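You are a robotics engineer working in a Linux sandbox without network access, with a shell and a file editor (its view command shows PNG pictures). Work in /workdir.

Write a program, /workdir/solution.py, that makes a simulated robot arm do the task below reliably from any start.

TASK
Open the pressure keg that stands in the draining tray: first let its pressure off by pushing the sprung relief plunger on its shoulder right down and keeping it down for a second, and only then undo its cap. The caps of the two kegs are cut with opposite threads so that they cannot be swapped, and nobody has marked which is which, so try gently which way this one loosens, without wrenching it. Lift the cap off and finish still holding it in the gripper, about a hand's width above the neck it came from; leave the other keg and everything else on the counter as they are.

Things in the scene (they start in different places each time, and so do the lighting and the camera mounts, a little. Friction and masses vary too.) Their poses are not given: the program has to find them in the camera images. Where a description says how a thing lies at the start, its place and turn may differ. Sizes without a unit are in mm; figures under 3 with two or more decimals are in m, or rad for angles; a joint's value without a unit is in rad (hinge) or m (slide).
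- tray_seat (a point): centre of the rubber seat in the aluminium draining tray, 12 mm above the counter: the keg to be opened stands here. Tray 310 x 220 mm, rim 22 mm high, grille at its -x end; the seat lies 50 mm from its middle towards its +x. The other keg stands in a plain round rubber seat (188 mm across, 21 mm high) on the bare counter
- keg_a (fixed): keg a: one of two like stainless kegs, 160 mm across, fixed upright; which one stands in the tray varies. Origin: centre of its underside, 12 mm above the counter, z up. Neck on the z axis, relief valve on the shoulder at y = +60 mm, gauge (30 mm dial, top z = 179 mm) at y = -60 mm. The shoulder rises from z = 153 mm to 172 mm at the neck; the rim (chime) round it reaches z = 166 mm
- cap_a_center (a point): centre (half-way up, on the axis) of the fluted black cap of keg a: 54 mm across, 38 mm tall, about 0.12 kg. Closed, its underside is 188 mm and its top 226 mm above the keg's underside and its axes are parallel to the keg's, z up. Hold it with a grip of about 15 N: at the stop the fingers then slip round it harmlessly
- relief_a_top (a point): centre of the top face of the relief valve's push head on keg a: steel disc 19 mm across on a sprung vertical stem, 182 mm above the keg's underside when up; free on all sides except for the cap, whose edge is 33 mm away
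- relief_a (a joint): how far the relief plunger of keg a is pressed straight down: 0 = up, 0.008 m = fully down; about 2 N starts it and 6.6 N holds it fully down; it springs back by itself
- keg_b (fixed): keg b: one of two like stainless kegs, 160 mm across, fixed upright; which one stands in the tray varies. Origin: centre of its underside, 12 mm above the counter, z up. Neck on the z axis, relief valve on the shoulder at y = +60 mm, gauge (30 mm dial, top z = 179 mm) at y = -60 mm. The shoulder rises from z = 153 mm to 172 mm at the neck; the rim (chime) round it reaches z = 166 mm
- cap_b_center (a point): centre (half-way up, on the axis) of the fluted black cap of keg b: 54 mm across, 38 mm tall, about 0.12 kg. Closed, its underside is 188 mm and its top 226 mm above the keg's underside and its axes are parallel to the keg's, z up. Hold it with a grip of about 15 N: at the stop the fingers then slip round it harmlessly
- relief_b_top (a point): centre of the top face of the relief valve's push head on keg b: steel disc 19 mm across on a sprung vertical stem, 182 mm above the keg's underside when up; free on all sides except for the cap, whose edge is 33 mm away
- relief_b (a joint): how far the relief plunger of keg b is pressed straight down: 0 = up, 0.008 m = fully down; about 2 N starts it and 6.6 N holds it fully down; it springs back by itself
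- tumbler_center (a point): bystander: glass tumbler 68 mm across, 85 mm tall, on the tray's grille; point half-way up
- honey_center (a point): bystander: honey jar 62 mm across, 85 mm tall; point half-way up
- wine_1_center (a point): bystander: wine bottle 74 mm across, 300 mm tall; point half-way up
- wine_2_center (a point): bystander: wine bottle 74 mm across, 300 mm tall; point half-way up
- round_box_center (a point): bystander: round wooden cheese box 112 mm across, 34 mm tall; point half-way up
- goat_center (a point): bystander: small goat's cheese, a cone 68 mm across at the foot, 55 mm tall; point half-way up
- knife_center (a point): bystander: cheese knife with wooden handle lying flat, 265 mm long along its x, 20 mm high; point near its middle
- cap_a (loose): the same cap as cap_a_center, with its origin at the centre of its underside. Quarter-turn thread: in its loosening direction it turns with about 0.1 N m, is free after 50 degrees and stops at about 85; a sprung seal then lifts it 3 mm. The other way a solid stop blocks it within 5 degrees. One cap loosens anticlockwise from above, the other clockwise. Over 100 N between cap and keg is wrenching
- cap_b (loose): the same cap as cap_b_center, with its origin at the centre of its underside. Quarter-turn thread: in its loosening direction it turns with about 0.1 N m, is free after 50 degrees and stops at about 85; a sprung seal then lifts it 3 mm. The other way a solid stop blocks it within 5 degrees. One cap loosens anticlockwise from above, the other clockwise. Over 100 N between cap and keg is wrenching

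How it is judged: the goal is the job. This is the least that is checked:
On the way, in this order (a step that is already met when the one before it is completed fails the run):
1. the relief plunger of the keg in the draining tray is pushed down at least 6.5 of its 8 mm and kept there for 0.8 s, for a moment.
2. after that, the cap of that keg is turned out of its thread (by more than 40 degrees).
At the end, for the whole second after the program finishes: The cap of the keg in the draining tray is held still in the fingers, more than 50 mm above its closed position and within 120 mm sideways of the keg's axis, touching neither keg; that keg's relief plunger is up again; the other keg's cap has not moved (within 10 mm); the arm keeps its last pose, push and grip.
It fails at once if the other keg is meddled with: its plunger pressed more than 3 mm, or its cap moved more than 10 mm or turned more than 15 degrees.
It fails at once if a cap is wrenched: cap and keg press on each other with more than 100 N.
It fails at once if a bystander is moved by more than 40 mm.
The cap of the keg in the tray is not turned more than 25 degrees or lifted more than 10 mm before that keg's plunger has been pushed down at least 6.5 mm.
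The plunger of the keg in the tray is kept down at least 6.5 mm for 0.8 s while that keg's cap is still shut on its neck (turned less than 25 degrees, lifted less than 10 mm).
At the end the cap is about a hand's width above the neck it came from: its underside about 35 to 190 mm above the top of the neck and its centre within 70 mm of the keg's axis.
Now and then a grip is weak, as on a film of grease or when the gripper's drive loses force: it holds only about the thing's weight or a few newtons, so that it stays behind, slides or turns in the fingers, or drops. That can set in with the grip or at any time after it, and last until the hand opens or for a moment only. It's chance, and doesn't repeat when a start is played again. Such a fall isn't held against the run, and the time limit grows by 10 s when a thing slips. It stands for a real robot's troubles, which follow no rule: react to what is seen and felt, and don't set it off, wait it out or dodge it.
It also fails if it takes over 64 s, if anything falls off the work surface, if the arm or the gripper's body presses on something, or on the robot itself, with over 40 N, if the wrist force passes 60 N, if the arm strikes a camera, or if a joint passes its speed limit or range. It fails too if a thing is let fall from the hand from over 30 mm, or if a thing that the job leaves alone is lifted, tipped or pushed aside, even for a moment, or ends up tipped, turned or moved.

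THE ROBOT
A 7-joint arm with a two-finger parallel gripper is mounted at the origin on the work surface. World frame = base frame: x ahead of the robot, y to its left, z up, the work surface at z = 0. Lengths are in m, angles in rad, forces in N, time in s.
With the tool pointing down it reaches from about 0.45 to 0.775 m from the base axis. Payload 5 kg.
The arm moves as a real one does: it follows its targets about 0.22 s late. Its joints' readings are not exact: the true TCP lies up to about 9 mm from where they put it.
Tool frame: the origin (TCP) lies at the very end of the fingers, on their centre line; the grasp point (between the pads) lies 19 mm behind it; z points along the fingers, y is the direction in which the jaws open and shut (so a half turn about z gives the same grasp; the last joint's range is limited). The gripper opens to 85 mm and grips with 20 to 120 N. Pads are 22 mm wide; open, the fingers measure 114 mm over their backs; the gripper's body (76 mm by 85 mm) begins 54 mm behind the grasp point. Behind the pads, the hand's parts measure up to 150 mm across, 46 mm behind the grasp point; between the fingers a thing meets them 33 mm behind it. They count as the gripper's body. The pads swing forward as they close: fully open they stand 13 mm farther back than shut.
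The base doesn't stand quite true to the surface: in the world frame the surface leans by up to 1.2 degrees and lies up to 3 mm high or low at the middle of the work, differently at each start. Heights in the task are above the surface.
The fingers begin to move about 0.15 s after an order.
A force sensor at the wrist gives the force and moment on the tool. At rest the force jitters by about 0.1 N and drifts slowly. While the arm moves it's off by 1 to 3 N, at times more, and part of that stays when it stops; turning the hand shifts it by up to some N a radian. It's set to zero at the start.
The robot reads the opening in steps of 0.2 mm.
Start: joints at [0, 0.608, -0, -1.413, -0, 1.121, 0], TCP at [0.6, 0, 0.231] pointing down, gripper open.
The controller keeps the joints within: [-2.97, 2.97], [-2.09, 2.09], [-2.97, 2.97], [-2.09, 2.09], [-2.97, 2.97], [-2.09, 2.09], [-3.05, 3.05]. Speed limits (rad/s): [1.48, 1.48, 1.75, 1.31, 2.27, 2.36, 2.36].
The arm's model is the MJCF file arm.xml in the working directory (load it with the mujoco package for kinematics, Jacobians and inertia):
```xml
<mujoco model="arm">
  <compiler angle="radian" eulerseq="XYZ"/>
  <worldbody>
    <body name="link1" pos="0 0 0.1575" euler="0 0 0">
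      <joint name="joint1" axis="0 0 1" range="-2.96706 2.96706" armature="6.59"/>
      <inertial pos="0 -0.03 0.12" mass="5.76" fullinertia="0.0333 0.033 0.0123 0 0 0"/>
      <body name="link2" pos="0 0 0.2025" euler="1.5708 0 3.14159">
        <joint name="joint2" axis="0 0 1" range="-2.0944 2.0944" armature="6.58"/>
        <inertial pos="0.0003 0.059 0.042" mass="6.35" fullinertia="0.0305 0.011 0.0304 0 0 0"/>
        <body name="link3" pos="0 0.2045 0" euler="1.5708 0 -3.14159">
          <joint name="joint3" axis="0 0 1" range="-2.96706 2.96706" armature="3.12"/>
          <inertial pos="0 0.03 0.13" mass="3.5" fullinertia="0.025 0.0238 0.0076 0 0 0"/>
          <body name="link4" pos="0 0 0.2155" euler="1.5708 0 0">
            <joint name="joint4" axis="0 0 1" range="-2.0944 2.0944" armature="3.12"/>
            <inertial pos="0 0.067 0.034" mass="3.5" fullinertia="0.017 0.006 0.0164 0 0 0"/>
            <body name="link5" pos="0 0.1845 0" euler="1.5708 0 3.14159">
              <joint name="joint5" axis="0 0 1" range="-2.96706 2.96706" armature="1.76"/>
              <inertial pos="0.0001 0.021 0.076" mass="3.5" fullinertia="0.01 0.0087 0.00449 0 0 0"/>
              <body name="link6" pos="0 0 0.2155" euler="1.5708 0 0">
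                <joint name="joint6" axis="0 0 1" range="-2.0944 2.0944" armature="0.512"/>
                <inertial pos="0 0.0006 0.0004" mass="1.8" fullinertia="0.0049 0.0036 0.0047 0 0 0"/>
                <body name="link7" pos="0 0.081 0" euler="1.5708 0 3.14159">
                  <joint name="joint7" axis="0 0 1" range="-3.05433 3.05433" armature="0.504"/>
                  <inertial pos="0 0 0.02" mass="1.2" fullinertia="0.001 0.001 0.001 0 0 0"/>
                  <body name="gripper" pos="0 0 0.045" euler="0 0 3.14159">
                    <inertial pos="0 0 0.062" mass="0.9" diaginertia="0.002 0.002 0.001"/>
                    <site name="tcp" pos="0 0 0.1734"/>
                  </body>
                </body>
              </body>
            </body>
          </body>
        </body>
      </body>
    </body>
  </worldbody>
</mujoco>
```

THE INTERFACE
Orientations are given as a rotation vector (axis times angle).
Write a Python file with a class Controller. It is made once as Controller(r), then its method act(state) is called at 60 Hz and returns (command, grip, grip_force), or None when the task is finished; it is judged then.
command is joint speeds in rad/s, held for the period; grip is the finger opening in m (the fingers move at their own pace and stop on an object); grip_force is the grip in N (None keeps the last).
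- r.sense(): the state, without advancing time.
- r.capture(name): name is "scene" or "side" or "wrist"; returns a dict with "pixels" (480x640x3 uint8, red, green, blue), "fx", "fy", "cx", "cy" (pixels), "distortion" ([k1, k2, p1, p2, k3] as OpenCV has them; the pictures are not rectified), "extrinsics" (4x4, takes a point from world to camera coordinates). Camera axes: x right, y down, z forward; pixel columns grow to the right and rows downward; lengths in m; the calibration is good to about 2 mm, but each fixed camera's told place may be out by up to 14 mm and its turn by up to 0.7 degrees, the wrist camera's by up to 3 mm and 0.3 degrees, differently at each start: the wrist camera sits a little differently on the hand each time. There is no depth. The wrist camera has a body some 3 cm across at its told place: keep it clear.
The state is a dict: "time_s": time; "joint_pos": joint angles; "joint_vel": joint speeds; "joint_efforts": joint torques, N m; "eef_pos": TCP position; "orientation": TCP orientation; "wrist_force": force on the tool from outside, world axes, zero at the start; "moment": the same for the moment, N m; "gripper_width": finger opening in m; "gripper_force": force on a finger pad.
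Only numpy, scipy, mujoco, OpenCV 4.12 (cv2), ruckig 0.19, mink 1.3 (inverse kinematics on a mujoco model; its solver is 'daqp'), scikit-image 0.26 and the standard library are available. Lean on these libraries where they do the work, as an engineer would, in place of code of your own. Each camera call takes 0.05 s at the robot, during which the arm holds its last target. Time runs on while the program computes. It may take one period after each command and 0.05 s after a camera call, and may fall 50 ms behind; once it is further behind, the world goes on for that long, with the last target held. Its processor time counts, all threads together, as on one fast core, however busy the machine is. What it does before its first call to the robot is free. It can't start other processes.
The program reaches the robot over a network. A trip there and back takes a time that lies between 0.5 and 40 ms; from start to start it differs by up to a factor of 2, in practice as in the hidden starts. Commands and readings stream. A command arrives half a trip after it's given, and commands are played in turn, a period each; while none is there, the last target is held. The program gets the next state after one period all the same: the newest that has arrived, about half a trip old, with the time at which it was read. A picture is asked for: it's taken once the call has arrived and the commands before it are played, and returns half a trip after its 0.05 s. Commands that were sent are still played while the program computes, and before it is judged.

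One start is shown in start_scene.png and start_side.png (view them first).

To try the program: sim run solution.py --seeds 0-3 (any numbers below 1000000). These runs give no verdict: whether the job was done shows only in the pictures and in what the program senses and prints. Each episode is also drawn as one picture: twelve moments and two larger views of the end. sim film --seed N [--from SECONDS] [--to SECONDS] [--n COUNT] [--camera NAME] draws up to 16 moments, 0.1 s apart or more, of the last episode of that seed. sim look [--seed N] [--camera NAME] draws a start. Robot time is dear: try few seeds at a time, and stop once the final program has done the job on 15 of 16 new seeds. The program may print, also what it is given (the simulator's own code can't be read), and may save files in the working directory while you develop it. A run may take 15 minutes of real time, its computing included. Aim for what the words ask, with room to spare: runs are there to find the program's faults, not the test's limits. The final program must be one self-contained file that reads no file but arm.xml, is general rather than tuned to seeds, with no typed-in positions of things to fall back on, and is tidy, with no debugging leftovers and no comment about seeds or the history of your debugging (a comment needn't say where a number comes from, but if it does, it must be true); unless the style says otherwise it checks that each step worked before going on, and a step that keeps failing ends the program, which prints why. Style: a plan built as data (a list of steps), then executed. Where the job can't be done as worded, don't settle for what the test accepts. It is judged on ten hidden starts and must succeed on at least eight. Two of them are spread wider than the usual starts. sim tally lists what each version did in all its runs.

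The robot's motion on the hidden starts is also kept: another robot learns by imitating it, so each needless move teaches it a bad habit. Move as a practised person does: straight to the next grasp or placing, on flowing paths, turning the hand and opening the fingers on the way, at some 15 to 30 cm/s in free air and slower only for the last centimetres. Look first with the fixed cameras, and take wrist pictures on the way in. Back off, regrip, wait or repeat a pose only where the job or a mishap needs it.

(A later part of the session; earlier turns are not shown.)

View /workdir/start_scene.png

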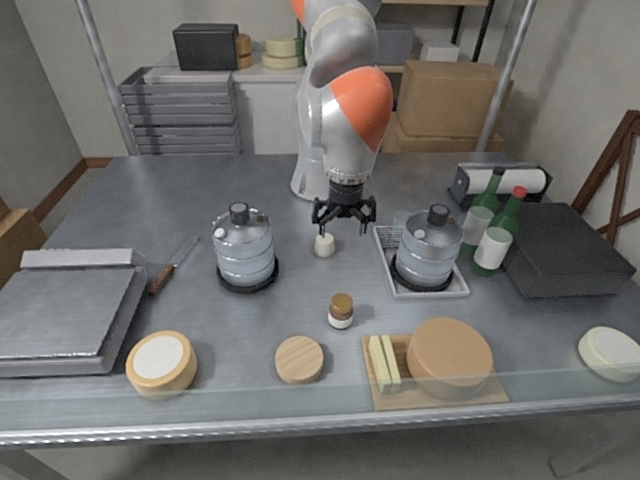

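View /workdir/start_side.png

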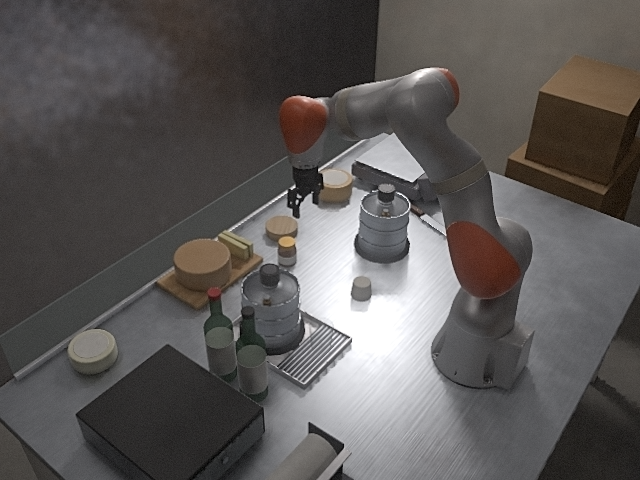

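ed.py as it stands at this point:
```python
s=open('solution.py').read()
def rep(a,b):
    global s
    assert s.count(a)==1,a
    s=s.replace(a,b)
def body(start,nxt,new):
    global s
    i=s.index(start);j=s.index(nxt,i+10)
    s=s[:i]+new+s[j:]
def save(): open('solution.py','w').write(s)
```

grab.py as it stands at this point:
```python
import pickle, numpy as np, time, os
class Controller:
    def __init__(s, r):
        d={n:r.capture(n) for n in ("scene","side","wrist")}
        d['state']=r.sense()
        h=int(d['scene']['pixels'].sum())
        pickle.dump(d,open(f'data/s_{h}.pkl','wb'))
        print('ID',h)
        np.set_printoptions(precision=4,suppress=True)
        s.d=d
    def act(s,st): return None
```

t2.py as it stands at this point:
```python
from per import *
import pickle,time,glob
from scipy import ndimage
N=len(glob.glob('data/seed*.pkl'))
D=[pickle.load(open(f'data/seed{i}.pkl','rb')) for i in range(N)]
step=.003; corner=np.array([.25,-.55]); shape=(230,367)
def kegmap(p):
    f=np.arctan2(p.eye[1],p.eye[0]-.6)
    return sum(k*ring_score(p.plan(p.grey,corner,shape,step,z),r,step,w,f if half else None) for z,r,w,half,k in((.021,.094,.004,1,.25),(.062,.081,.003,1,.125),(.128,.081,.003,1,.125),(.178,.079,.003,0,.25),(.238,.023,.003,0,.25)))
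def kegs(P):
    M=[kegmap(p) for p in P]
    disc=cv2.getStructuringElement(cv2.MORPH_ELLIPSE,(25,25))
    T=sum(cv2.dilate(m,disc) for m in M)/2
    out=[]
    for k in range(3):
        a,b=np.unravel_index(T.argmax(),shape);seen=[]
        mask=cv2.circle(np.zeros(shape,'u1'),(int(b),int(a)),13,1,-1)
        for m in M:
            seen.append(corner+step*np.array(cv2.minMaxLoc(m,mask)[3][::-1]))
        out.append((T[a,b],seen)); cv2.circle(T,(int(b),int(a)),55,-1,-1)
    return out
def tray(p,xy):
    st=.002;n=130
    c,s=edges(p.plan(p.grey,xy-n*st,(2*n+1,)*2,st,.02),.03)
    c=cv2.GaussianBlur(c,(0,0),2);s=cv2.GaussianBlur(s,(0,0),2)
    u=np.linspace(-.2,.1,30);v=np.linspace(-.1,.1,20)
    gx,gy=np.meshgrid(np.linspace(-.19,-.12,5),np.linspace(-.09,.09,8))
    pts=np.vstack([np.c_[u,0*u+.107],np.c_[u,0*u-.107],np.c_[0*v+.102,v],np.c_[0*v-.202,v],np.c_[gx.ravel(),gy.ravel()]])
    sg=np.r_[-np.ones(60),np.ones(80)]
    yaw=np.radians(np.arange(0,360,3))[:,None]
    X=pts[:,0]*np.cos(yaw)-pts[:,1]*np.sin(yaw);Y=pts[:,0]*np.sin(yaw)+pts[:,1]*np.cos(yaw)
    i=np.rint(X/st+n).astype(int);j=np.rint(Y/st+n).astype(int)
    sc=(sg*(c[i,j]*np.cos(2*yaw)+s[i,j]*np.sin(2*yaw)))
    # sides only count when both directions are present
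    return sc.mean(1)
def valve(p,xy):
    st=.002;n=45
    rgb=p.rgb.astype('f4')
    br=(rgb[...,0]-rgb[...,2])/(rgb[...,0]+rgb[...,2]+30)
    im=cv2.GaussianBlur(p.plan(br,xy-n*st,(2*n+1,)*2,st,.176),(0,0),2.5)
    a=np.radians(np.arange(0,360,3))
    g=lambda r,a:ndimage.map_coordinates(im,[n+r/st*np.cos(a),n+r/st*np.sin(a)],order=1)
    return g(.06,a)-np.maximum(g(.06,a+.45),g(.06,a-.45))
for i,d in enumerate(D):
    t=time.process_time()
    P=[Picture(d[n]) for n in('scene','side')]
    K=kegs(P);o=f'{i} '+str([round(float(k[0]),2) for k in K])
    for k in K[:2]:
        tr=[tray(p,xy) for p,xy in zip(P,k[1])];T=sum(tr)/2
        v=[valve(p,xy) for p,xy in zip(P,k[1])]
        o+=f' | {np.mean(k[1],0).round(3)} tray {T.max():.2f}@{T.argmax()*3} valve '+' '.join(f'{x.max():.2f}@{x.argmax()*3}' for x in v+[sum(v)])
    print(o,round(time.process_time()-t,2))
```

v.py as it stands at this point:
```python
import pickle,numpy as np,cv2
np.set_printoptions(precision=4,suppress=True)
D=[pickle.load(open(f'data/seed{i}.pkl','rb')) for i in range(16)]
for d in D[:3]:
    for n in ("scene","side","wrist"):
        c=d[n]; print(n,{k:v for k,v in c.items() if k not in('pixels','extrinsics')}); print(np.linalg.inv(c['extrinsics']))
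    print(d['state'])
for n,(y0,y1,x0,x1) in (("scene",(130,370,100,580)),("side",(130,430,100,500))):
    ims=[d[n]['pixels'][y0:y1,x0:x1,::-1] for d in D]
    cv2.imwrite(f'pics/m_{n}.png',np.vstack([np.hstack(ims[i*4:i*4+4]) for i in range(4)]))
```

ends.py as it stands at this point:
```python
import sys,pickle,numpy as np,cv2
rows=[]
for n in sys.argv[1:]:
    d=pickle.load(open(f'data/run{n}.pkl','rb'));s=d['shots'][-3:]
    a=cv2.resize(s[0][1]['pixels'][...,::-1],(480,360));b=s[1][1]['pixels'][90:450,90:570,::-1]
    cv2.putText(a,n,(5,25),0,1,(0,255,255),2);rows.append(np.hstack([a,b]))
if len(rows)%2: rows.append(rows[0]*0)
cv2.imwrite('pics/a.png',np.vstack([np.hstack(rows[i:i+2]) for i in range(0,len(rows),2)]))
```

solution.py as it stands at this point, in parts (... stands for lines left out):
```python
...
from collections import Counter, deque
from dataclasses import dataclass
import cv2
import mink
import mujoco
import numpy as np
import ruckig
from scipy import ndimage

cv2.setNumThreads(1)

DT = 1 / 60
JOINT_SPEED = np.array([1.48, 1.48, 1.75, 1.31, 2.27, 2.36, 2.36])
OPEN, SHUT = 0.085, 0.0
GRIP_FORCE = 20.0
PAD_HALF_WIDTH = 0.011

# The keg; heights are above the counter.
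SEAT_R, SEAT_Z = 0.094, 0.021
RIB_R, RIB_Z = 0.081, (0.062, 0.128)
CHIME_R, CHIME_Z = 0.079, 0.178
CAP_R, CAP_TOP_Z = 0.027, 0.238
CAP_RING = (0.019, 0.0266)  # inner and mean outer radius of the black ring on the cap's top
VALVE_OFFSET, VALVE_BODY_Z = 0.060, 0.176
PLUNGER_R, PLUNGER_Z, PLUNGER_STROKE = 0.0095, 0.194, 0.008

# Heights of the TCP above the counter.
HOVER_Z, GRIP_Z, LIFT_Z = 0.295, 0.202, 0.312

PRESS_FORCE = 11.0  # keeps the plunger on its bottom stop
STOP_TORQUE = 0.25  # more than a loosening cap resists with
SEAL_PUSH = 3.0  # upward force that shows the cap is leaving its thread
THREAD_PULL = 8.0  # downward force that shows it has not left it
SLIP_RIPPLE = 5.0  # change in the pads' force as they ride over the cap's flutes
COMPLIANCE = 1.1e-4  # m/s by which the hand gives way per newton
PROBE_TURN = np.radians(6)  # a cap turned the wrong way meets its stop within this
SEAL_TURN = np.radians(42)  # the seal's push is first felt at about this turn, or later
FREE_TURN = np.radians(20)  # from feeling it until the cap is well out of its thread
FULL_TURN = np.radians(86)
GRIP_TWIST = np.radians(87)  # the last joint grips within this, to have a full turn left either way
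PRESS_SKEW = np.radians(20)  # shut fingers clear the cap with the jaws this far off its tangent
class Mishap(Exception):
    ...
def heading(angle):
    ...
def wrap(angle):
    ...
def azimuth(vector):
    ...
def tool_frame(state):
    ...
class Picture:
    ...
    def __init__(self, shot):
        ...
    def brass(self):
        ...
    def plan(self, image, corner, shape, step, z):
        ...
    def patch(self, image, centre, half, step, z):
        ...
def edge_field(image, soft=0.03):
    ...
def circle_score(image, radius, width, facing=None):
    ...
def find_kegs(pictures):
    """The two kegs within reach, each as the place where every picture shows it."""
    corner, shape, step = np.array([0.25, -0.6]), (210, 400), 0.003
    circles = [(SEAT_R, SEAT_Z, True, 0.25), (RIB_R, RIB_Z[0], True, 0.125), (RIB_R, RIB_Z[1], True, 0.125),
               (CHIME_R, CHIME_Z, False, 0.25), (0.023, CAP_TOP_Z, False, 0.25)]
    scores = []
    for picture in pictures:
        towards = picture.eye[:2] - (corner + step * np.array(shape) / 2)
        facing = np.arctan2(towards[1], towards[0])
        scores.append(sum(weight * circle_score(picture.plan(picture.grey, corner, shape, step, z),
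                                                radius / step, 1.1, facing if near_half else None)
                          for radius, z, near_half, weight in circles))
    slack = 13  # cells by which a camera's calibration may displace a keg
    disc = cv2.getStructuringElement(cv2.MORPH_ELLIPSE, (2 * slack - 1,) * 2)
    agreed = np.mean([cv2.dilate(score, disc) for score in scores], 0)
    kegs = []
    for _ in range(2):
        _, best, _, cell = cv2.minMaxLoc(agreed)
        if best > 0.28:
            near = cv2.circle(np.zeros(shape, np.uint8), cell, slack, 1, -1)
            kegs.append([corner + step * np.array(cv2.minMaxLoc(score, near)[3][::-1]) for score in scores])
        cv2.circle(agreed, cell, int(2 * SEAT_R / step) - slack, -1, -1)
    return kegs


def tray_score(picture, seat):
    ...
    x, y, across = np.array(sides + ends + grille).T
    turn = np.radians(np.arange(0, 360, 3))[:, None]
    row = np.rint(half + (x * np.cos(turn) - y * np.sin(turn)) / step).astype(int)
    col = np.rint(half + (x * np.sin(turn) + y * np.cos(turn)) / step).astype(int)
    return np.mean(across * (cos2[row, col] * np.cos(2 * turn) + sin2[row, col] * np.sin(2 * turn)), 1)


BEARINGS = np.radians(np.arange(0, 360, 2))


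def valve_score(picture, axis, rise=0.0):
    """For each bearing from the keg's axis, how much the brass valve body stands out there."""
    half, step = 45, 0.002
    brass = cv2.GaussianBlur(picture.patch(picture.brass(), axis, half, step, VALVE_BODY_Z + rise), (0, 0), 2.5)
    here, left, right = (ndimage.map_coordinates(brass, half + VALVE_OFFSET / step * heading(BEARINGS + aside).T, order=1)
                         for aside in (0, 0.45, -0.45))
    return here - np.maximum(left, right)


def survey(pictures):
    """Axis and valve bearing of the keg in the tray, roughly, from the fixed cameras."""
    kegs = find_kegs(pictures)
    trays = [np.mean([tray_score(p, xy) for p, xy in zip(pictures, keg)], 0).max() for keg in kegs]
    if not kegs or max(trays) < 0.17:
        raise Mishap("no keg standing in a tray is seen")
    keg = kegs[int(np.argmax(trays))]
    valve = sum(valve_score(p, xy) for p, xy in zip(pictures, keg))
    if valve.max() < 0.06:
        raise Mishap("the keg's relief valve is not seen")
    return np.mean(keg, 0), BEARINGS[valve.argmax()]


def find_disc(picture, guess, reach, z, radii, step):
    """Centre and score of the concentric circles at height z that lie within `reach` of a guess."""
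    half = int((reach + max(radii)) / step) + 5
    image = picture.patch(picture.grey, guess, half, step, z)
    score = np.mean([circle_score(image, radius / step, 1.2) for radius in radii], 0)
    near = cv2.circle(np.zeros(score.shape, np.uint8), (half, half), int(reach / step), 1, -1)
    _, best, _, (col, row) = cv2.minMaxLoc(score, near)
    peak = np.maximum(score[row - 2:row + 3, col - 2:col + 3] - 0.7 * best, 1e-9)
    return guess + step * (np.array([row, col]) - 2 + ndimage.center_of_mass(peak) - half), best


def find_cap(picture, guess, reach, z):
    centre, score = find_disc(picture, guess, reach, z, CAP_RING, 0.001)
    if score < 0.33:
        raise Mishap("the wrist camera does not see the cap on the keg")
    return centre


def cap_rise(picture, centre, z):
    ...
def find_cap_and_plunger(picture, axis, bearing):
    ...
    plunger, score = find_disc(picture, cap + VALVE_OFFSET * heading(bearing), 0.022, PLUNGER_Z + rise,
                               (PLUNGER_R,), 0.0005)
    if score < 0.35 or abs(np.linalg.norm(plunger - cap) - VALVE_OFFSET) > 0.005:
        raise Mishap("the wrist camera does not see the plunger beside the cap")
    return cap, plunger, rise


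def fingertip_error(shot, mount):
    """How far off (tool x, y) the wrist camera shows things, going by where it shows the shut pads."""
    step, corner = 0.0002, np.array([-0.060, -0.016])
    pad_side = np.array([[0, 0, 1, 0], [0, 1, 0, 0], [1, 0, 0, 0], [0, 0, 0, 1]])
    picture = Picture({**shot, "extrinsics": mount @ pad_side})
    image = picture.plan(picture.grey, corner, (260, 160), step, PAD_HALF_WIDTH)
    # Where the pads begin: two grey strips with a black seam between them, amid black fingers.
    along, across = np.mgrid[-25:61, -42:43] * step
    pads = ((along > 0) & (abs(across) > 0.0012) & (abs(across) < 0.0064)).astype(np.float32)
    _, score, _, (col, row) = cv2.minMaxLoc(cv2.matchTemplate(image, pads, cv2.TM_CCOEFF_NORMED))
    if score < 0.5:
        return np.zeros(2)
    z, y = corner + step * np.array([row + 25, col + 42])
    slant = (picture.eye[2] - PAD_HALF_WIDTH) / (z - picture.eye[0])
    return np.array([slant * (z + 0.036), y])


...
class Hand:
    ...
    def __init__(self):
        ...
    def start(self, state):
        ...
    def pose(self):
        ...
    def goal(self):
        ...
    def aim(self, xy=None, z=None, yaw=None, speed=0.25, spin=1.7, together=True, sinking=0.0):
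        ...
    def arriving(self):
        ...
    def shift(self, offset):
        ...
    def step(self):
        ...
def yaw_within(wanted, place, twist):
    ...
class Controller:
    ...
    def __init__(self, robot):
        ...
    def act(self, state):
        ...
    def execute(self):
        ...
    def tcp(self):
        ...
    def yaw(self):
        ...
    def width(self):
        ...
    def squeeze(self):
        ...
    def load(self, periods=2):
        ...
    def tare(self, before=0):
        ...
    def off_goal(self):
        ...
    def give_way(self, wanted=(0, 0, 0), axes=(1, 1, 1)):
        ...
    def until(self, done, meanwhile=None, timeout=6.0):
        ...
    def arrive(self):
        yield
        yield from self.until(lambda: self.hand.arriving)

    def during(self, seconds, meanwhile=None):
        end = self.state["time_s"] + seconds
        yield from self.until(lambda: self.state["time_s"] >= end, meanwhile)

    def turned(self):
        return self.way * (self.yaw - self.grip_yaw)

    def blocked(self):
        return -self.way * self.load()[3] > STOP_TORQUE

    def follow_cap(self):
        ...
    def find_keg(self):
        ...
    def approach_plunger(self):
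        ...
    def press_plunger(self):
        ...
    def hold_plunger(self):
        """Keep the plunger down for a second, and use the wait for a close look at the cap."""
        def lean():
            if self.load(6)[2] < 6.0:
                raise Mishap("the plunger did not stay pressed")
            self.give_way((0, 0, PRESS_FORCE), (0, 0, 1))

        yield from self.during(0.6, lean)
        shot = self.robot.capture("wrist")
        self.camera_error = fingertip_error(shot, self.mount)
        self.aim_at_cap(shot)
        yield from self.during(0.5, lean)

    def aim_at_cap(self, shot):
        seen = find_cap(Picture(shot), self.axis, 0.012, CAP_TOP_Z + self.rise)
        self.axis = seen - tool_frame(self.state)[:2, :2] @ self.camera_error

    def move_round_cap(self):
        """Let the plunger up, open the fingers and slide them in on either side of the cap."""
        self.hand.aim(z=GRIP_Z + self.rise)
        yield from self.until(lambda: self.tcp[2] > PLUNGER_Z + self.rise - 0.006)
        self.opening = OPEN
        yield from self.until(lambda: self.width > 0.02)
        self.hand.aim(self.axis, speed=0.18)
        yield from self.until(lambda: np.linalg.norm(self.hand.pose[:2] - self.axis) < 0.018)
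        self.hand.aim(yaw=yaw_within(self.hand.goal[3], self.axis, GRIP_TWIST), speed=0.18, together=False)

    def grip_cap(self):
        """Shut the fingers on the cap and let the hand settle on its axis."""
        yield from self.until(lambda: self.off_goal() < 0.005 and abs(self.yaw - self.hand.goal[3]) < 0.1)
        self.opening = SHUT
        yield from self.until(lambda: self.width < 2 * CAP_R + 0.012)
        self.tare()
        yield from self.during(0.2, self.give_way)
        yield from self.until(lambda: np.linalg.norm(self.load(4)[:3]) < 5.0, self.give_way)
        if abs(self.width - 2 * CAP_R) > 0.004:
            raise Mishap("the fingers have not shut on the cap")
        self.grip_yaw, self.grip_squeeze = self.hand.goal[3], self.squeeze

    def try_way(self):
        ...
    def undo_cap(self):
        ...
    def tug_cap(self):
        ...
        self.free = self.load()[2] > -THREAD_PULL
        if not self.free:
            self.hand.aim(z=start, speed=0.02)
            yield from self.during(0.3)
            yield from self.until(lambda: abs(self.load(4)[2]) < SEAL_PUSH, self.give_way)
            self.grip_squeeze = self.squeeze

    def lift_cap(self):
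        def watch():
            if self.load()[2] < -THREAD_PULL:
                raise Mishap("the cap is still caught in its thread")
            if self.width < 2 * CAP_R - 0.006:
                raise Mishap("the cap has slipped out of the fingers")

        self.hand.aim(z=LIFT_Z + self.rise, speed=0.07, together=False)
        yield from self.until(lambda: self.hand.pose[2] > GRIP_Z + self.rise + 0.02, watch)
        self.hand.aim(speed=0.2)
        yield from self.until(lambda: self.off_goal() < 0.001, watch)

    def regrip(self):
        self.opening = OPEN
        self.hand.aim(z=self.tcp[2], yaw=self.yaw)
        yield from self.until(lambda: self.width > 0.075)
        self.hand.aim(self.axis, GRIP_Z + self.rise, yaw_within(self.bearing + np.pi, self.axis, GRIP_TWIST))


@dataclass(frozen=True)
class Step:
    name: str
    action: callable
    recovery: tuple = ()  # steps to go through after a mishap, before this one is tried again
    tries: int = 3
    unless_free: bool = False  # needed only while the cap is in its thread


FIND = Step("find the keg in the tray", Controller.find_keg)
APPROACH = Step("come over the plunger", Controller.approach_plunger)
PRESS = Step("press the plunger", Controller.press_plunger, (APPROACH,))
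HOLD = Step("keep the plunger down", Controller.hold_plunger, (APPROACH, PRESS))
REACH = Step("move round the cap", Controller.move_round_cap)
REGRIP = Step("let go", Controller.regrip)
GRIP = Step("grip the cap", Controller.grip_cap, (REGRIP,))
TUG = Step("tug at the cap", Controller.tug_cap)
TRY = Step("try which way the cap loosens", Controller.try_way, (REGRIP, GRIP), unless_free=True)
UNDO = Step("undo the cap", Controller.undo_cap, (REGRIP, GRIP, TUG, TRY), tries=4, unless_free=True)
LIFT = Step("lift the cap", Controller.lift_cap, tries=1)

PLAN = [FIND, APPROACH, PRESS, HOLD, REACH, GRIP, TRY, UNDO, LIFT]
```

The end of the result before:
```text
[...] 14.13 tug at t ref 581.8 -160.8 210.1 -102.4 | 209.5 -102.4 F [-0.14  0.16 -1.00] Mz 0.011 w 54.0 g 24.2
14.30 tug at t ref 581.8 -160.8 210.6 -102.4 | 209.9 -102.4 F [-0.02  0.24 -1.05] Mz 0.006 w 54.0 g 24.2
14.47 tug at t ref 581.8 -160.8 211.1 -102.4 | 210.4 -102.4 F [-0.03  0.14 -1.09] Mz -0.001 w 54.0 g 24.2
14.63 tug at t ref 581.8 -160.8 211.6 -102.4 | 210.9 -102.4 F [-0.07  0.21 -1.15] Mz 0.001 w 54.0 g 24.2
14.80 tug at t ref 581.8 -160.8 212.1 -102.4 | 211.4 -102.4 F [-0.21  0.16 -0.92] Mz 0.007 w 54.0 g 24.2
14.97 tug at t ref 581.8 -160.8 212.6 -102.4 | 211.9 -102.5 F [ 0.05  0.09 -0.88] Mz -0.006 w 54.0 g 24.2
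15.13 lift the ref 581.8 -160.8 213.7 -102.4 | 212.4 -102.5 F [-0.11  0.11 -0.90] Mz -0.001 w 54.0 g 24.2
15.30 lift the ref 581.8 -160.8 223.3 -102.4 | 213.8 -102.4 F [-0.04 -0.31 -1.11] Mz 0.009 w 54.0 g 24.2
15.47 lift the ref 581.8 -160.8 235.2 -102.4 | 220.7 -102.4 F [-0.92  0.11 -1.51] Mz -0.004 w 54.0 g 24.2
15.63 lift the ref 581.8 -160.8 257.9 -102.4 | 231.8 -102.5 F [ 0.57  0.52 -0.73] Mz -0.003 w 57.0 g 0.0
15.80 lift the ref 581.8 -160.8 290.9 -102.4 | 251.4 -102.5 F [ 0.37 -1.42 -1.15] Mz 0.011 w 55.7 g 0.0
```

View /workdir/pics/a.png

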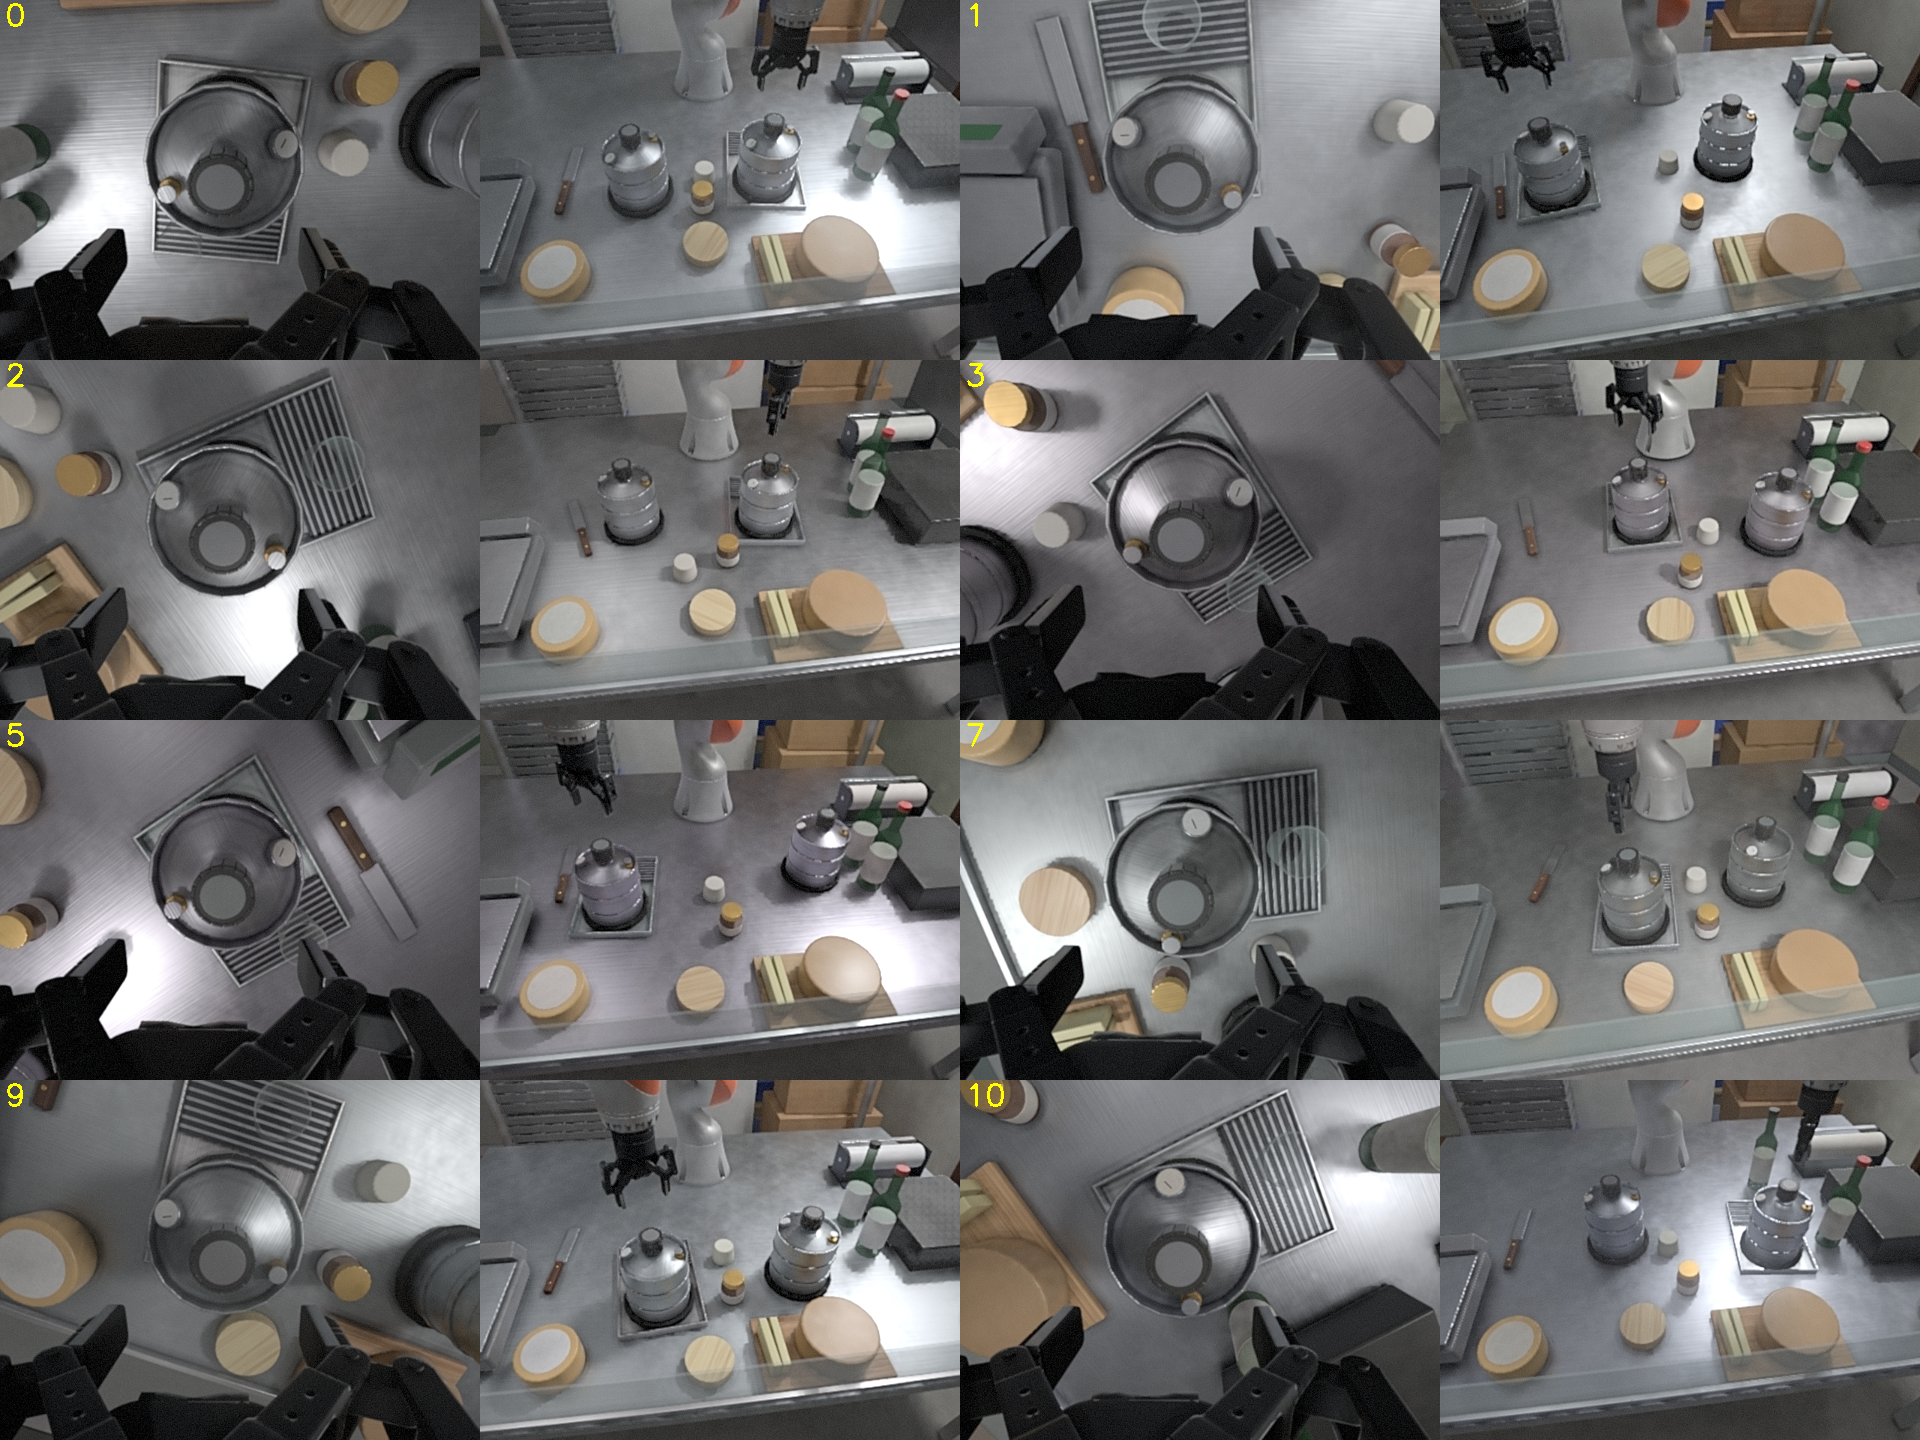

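```bash
cd /workdir; python - <<'E'
import ed
from ed import rep,body
rep('GRIP_FORCE = 20.0\n','GRIP_FORCE, WEAK_GRIP = 20.0, 10.0\n')
rep('''    """The two kegs within reach, each as the place where every picture shows it."""''','''    """The kegs within reach, each as a list of (picture, where that picture shows it)."""''')
body('''        _, best, _, cell = cv2.minMaxLoc(agreed)''','        cv2.circle(agreed','''        cell = cv2.minMaxLoc(agreed)[3]
        near = cv2.circle(np.zeros(shape, np.uint8), cell, slack, 1, -1)
        peaks = [cv2.minMaxLoc(score, near) for score in scores]
        views = [(picture, corner + step * np.array([row, col]))
                 for picture, (_, best, _, (col, row)) in zip(pictures, peaks) if best > 0.28]
        if views:
            kegs.append(views)
''')
body('def survey','def find_disc','''def survey(pictures):
    """Axis and valve bearing of the keg in the tray, roughly, from the fixed cameras."""
    kegs = find_kegs(pictures)
    trays = [np.mean([tray_score(*view) for view in views], 0).max() for views in kegs]
    if not kegs or max(trays) < 0.17:
        raise Mishap("no keg standing in a tray is seen")
    views = kegs[int(np.argmax(trays))]
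    valve = sum(valve_score(*view) for view in views)
    if valve.max() < 0.06:
        raise Mishap("the keg's relief valve is not seen")
    return np.mean([axis for _, axis in views], 0), BEARINGS[valve.argmax()]


''')
body('BEARINGS = ','def survey','''def valve_score(picture, axis):
    """For each of BEARINGS from the keg's axis, how much the valve's brass body stands out there."""
    half, step = 45, 0.002
    red, _, blue = cv2.split(picture.patch(picture.rgb, axis, half, step, VALVE_BODY_Z).astype(np.float32))
    brass = cv2.GaussianBlur((red - blue) / (red + blue + 30), (0, 0), 2.5)
    here, left, right = (ndimage.map_coordinates(brass, half + VALVE_OFFSET / step * heading(BEARINGS + aside).T)
                         for aside in (0, 0.45, -0.45))
    return here - np.maximum(left, right)


''')
body('    def brass','    def plan','')
rep('''# Heights of the TCP''','''BEARINGS = np.radians(np.arange(0, 360, 2))  # at which the valve is looked for

# Heights of the TCP''')
rep('''0.194, 0.008

BEARINGS''','''0.194, 0.008
BEARINGS''')
rep('''        if abs(self.width - 2 * CAP_R) > 0.004:
            raise Mishap("the fingers have not shut on the cap")
''','''        if not self.holding() or self.squeeze < WEAK_GRIP:
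            raise Mishap("the fingers have no firm hold of the cap")
''')
rep('''    def turned(self):''','''    def holding(self):
        return abs(self.width - 2 * CAP_R) < 0.004 and self.squeeze > 0.1

    def turned(self):''')
body('    def lift_cap','@dataclass','''    def lift_cap(self):
        """Lift straight up, slowly until the cap is off the neck, and see that it then sits still."""
        def watch():
            if self.load()[2] < -THREAD_PULL:
                self.free = False
                raise Mishap("the cap is still caught in its thread")
            if not self.holding():
                raise Mishap("the cap has slipped out of the fingers")

        self.hand.aim(z=LIFT_Z + self.rise, speed=0.07, together=False)
        yield from self.until(lambda: self.hand.pose[2] > GRIP_Z + self.rise + 0.02, watch)
        self.hand.aim(speed=0.2)
        yield from self.until(lambda: self.off_goal() < 0.004, watch)
        before = cap_in_hand(self.robot.capture("wrist"), self.mount)
        yield from self.during(0.25, watch)
        slid = np.linalg.norm(cap_in_hand(self.robot.capture("wrist"), self.mount) - before)
        yield from self.during(0.1, watch)
        if slid > 0.001 or self.squeeze < WEAK_GRIP:
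            raise Mishap("the cap does not sit firmly in the fingers")

    def set_cap_down(self):
        """Put the cap back on its neck, if it is off it and still in the fingers."""
        if not (self.free and self.holding()):
            return
        seated, gently = GRIP_Z + self.rise + 0.003, 0.015
        self.hand.aim(z=min(seated + 0.04, self.tcp[2]), speed=0.2)
        yield from self.until(lambda: self.off_goal() < 0.003 or not self.holding())
        self.hand.aim(z=seated, speed=gently)
        yield from self.until(lambda: self.off_goal() < 0.001 or self.load()[2] > SEAL_PUSH or not self.holding())

    def let_go(self):
        self.opening = OPEN
        self.hand.aim(z=self.tcp[2], yaw=self.yaw)
        yield from self.until(lambda: self.width > OPEN - 0.01)

    def return_to_cap(self):
        """See that the cap is on its neck and come round it, turning back only as far as the wrist needs."""
        find_cap(Picture(self.robot.capture("wrist")), self.axis, 0.008, CAP_TOP_Z + self.rise)
        yaw = self.hand.goal[3]
        self.hand.aim(self.axis, GRIP_Z + self.rise, yaw if self.free else yaw_within(yaw, self.axis, GRIP_TWIST),
                      speed=0.2)
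        yield

    def let_cap_settle(self):
        yield from self.during(0.4)


''')
rep('''def fingertip_error''','''def cap_in_hand(shot, mount):
    """Where the top of the held cap appears in the tool frame; sliding down the pads shifts it."""
    picture = Picture({**shot, "extrinsics": mount})
    return find_disc(picture, np.zeros(2), 0.02, GRIP_Z - CAP_TOP_Z, CAP_RING, 0.001)[0]


def fingertip_error''')
rep('"the wrist camera does not see the cap on the keg"','"the wrist camera does not see the cap on the keg\'s neck"')
body('''        shot = self.robot.capture("wrist")
        self.camera_error''','    def move_round_cap','''        shot = self.robot.capture("wrist")
        seen = find_cap(Picture(shot), self.axis, 0.012, CAP_TOP_Z + self.rise)
        self.axis = seen - tool_frame(self.state)[:2, :2] @ fingertip_error(shot, self.mount)
        yield from self.during(0.5, lean)

''')
ed.s=ed.s[:ed.s.index('FIND = Step')]+'''LET_GO = Step("let go of the cap", Controller.let_go)
SETTLE = Step("let the cap settle", Controller.let_cap_settle)
RETURN = Step("come round the cap again", Controller.return_to_cap, (SETTLE,))
SET_DOWN = Step("set the cap down", Controller.set_cap_down)
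TUG = Step("tug at the cap", Controller.tug_cap, unless_free=True)

FIND = Step("find the keg in the tray", Controller.find_keg)
APPROACH = Step("come over the plunger", Controller.approach_plunger)
PRESS = Step("press the plunger", Controller.press_plunger, (APPROACH,))
HOLD = Step("keep the plunger down", Controller.hold_plunger, (APPROACH, PRESS))
REACH = Step("move round the cap", Controller.move_round_cap)
GRIP = Step("grip the cap", Controller.grip_cap, (LET_GO, RETURN), tries=5)
REGRIP = (LET_GO, RETURN, GRIP)
TRY = Step("try which way the cap loosens", Controller.try_way, REGRIP, tries=5, unless_free=True)
UNDO = Step("undo the cap", Controller.undo_cap, (*REGRIP, TUG, TRY), tries=5, unless_free=True)
LIFT = Step("lift the cap", Controller.lift_cap, (SET_DOWN, *REGRIP, TUG, TRY, UNDO), tries=4)

PLAN = [FIND, APPROACH, PRESS, HOLD, REACH, GRIP, TRY, UNDO, LIFT]
'''
ed.save()
E
sim run grab.py --seeds 100-129 > g.txt; python - <<'E'
import re,os
for i,h in enumerate(re.findall(r'ID (\d+)',open('g.txt').read())): os.replace(f'data/s_{h}.pkl',f'data/seed{16+i}.pkl')
E
cat > t6.py <<'E'
import pickle,glob,numpy as np
from solution import *
ims=[]
for i in range(len(glob.glob('data/seed*.pkl'))):
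    d=pickle.load(open(f'data/seed{i}.pkl','rb'));P=[Picture(d[n]) for n in('scene','side')]
    K=find_kegs(P);ax,b=survey(P);o=f'{i} {ax.round(3)} r {np.linalg.norm(ax+.06*heading(b)):.2f} b {np.degrees(b):.0f}'
    for V in K:
        o+=f' | n{len(V)} d {np.linalg.norm(V[0][1]-V[-1][1])*1e3:.0f} tray '+' '.join('%.2f'%tray_score(*v).max() for v in V)+' valve '+' '.join('%.2f@%d'%(valve_score(*v).max(),valve_score(*v).argmax()*2) for v in V)
    print(o)
    if i>=16:
        im=P[0].rgb[...,::-1].copy();q=P[0].view@np.r_[ax,.238,1];u=(P[0].lens@q/q[2])[:2].astype(int);cv2.circle(im,tuple(map(int,u)),14,(0,0,255),2);ims.append(im[150:350,130:510])
cv2.imwrite('pics/a.png',np.vstack([np.hstack(ims[i:i+5]) for i in range(0,30,5)]))
for n in (4,6,8,11):
    d=pickle.load(open(f'data/run{n}.pkl','rb'));sh=d['shots'][-3][1]
    print(n,find_disc(Picture({**sh,'extrinsics':d['v']['mount']}),np.zeros(2),.02,GRIP_Z-CAP_TOP_Z,CAP_RING,.001))
E
python t6.py
```

View /workdir/pics/a.png

```text
0 [0.524 0.14 ] r 0.54 b 112 | n2 d 41 tray 0.13 0.11 valve 0.11@124 0.13@120 | n2 d 15 tray 0.21 0.49 valve 0.08@114 0.18@110
1 [ 0.502 -0.348] r 0.61 b 60 | n2 d 37 tray 0.06 0.07 valve 0.15@90 0.21@80 | n2 d 31 tray 0.23 0.40 valve 0.16@58 0.15@62
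2 [0.478 0.138] r 0.48 b 122 | n2 d 22 tray 0.21 0.48 valve 0.14@122 0.18@122 | n2 d 15 tray 0.10 0.09 valve 0.14@82 0.14@78
3 [ 0.463 -0.133] r 0.48 b 82 | n2 d 16 tray 0.22 0.42 valve 0.13@82 0.16@84 | n2 d 9 tray 0.11 0.11 valve 0.16@68 0.16@66
4 [0.558 0.236] r 0.60 b 120 | n2 d 27 tray 0.07 0.09 valve 0.12@84 0.14@76 | n2 d 15 tray 0.22 0.37 valve 0.07@122 0.17@120
5 [ 0.526 -0.304] r 0.59 b 82 | n2 d 35 tray 0.28 0.45 valve 0.16@82 0.13@80 | n2 d 15 tray 0.11 0.08 valve 0.15@76 0.18@78
6 [0.601 0.285] r 0.72 b 56 | n2 d 17 tray 0.09 0.05 valve 0.15@52 0.14@56 | n2 d 22 tray 0.28 0.32 valve 0.13@52 0.15@58
7 [ 0.58  -0.144] r 0.61 b 64 | n2 d 18 tray 0.12 0.13 valve 0.00@152 0.19@136 | n2 d 17 tray 0.25 0.37 valve 0.15@68 0.12@60
8 [0.457 0.236] r 0.56 b 70 | n2 d 43 tray 0.16 0.11 valve 0.12@70 0.12@64 | n2 d 37 tray 0.20 0.41 valve 0.12@68 0.14@72
9 [ 0.631 -0.141] r 0.64 b 82 | n2 d 50 tray 0.05 0.10 valve 0.18@56 0.14@58 | n2 d 57 tray 0.26 0.41 valve 0.16@80 0.10@82
10 [0.532 0.302] r 0.66 b 70 | n2 d 19 tray 0.27 0.40 valve 0.17@74 0.15@66 | n2 d 30 tray 0.08 0.08 valve 0.11@98 0.15@88
11 [0.467 0.105] r 0.49 b 100 | n2 d 26 tray 0.10 0.09 valve 0.16@98 0.13@98 | n2 d 23 tray 0.22 0.43 valve 0.16@100 0.11@98
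12 [ 0.605 -0.226] r 0.67 b 50 | n2 d 13 tray 0.32 0.45 valve 0.15@52 0.17@50 | n2 d 25 tray 0.09 0.06 valve 0.15@76 0.19@82
13 [ 0.51  -0.207] r 0.57 b 52 | n2 d 12 tray 0.14 0.10 valve 0.12@82 0.17@84 | n2 d 22 tray 0.20 0.45 valve 0.17@54 0.15@50
14 [ 0.505 -0.141] r 0.49 b 108 | n2 d 12 tray 0.26 0.45 valve 0.12@106 0.19@108 | n2 d 8 tray 0.08 0.09 valve 0.12@76 0.20@72
15 [0.493 0.201] r 0.57 b 78 | n2 d 27 tray 0.21 0.49 valve 0.14@80 0.21@76 | n2 d 48 tray 0.13 0.09 valve 0.14@88 0.16@84
16 [0.48 0.23] r 0.56 b 94 | n2 d 17 tray 0.32 0.46 valve 0.13@96 0.19@90 | n2 d 15 tray 0.12 0.09 valve 0.11@140 0.14@138
17 [ 0.475 -0.15 ] r 0.49 b 80 | n2 d 12 tray 0.30 0.44 valve 0.14@80 0.16@78 | n2 d 9 tray 0.10 0.09 valve 0.14@88 0.19@90
18 [0.57  0.155] r 0.57 b 124 | n2 d 24 tray 0.12 0.12 valve 0.15@110 0.10@106 | n2 d 26 tray 0.26 0.51 valve 0.06@122 0.12@126
19 [ 0.634 -0.162] r 0.64 b 88 | n2 d 42 tray 0.10 0.11 valve 0.19@70 0.16@76 | n2 d 40 tray 0.28 0.36 valve 0.17@88 0.15@90
20 [0.526 0.221] r 0.58 b 106 | n2 d 33 tray 0.08 0.11 valve 0.18@78 0.17@74 | n2 d 30 tray 0.28 0.47 valve 0.15@106 0.19@104
21 [0.436 0.218] r 0.52 b 88 | n2 d 19 tray 0.23 0.49 valve 0.14@90 0.19@86 | n2 d 21 tray 0.11 0.12 valve 0.11@66 0.15@60
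22 [ 0.643 -0.22 ] r 0.65 b 104 | n2 d 22 tray 0.07 0.08 valve 0.02@140 0.18@130 | n2 d 23 tray 0.30 0.45 valve 0.17@106 0.13@102
23 [0.566 0.147] r 0.63 b 58 | n2 d 13 tray 0.04 0.11 valve 0.17@82 0.15@80 | n2 d 32 tray 0.23 0.43 valve 0.17@60 0.16@58
24 [0.532 0.209] r 0.60 b 80 | n2 d 30 tray 0.27 0.47 valve 0.14@78 0.20@80 | n2 d 42 tray 0.10 0.09 valve 0.14@78 0.16@90
25 [ 0.476 -0.357] r 0.55 b 102 | n2 d 16 tray 0.32 0.35 valve 0.16@102 0.15@100 | n2 d 46 tray 0.06 0.06 valve 0.03@136 0.18@128
26 [ 0.673 -0.204] r 0.73 b 54 | n2 d 70 tray 0.28 0.42 valve 0.20@54 0.10@54 | n2 d 42 tray 0.07 0.14 valve 0.15@88 0.15@94
27 [0.564 0.105] r 0.60 b 82 | n2 d 30 tray 0.25 0.44 valve 0.17@82 0.18@82 | n2 d 37 tray 0.14 0.11 valve 0.18@60 0.15@54
28 [0.559 0.18 ] r 0.58 b 116 | n2 d 22 tray 0.24 0.43 valve 0.13@116 0.19@118 | n2 d 31 tray 0.07 0.11 valve 0.15@64 0.16@56
29 [0.481 0.238] r 0.55 b 110 | n2 d 23 tray 0.10 0.09 valve 0.17@78 0.16@72 | n2 d 26 tray 0.21 0.42 valve 0.10@112 0.19@110
30 [ 0.566 -0.292] r 0.59 b 112 | n2 d 15 tray 0.17 0.36 valve 0.14@106 0.13@118 | n2 d 6 tray 0.10 0.16 valve 0.14@100 0.16@98
31 [ 0.59  -0.208] r 0.60 b 98 | n2 d 9 tray 0.24 0.43 valve 0.14@96 0.13@98 | n2 d 17 tray 0.11 0.04 valve 0.14@90 0.16@94
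32 [0.442 0.206] r 0.48 b 126 | n2 d 11 tray 0.20 0.45 valve 0.05@122 0.17@126 | n2 d 26 tray 0.12 0.09 valve 0.12@134 0.13@136
33 [0.548 0.123] r 0.61 b 48 | n2 d 12 tray 0.26 0.51 valve 0.15@48 0.15@48 | n2 d 34 tray 0.13 0.09 valve 0.13@102 0.12@104
34 [ 0.524 -0.276] r 0.56 b 98 | n2 d 3 tray 0.28 0.43 valve 0.13@98 0.12@98 | n2 d 9 tray 0.07 0.10 valve 0.12@104 0.01@96
35 [0.562 0.274] r 0.68 b 56 | n2 d 52 tray 0.15 0.12 valve 0.18@66 0.14@56 | n2 d 28 tray 0.28 0.32 valve 0.18@56 0.17@56
36 [0.488 0.28 ] r 0.60 b 90 | n2 d 13 tray 0.06 0.09 valve 0.17@84 0.15@78 | n2 d 31 tray 0.26 0.36 valve 0.13@86 0.08@96
37 [0.588 0.105] r 0.60 b 104 | n2 d 11 tray 0.28 0.44 valve 0.13@104 0.16@104 | n2 d 13 tray 0.07 0.12 valve 0.14@128 0.15@128
38 [0.59  0.206] r 0.67 b 60 | n2 d 27 tray 0.32 0.43 valve 0.16@60 0.18@60 | n2 d 51 tray 0.07 0.07 valve 0.17@96 0.18@92
39 [ 0.534 -0.141] r 0.51 b 120 | n2 d 7 tray 0.30 0.43 valve 0.16@122 0.17@118 | n2 d 20 tray 0.10 0.13 valve 0.10@110 0.19@110
40 [ 0.457 -0.051] r 0.44 b 104 | n2 d 38 tray 0.23 0.43 valve 0.10@102 0.14@104 | n2 d 19 tray 0.07 0.09 valve 0.02@314 0.20@132
41 [0.517 0.203] r 0.59 b 78 | n2 d 12 tray 0.14 0.11 valve 0.12@62 0.14@62 | n2 d 11 tray 0.26 0.46 valve 0.10@78 0.16@78
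42 [0.53  0.216] r 0.62 b 66 | n2 d 40 tray 0.09 0.11 valve 0.11@62 0.14@68 | n2 d 18 tray 0.24 0.47 valve 0.12@66 0.18@66
43 [0.494 0.3  ] r 0.60 b 102 | n2 d 7 tray 0.26 0.43 valve 0.09@104 0.19@102 | n2 d 4 tray 0.09 0.09 valve 0.10@138 0.16@132
44 [ 0.578 -0.196] r 0.56 b 136 | n2 d 17 tray 0.28 0.43 valve 0.15@136 0.16@134 | n2 d 13 tray 0.06 0.08 valve 0.09@114 0.16@116
45 [ 0.488 -0.284] r 0.52 b 112 | n2 d 23 tray 0.27 0.44 valve 0.16@114 0.14@112 | n2 d 15 tray 0.13 0.08 valve 0.15@60 0.14@60
4 (array([0.00256709, 0.00081718]), 0.5002036094665527)
6 (array([-0.00146504,  0.00067217]), 0.5269349217414856)
8 (array([-0.00250259, -0.00139747]), 0.3921080231666565)
11 (array([-0.00138952,  0.00095941]), 0.5438960790634155)
```

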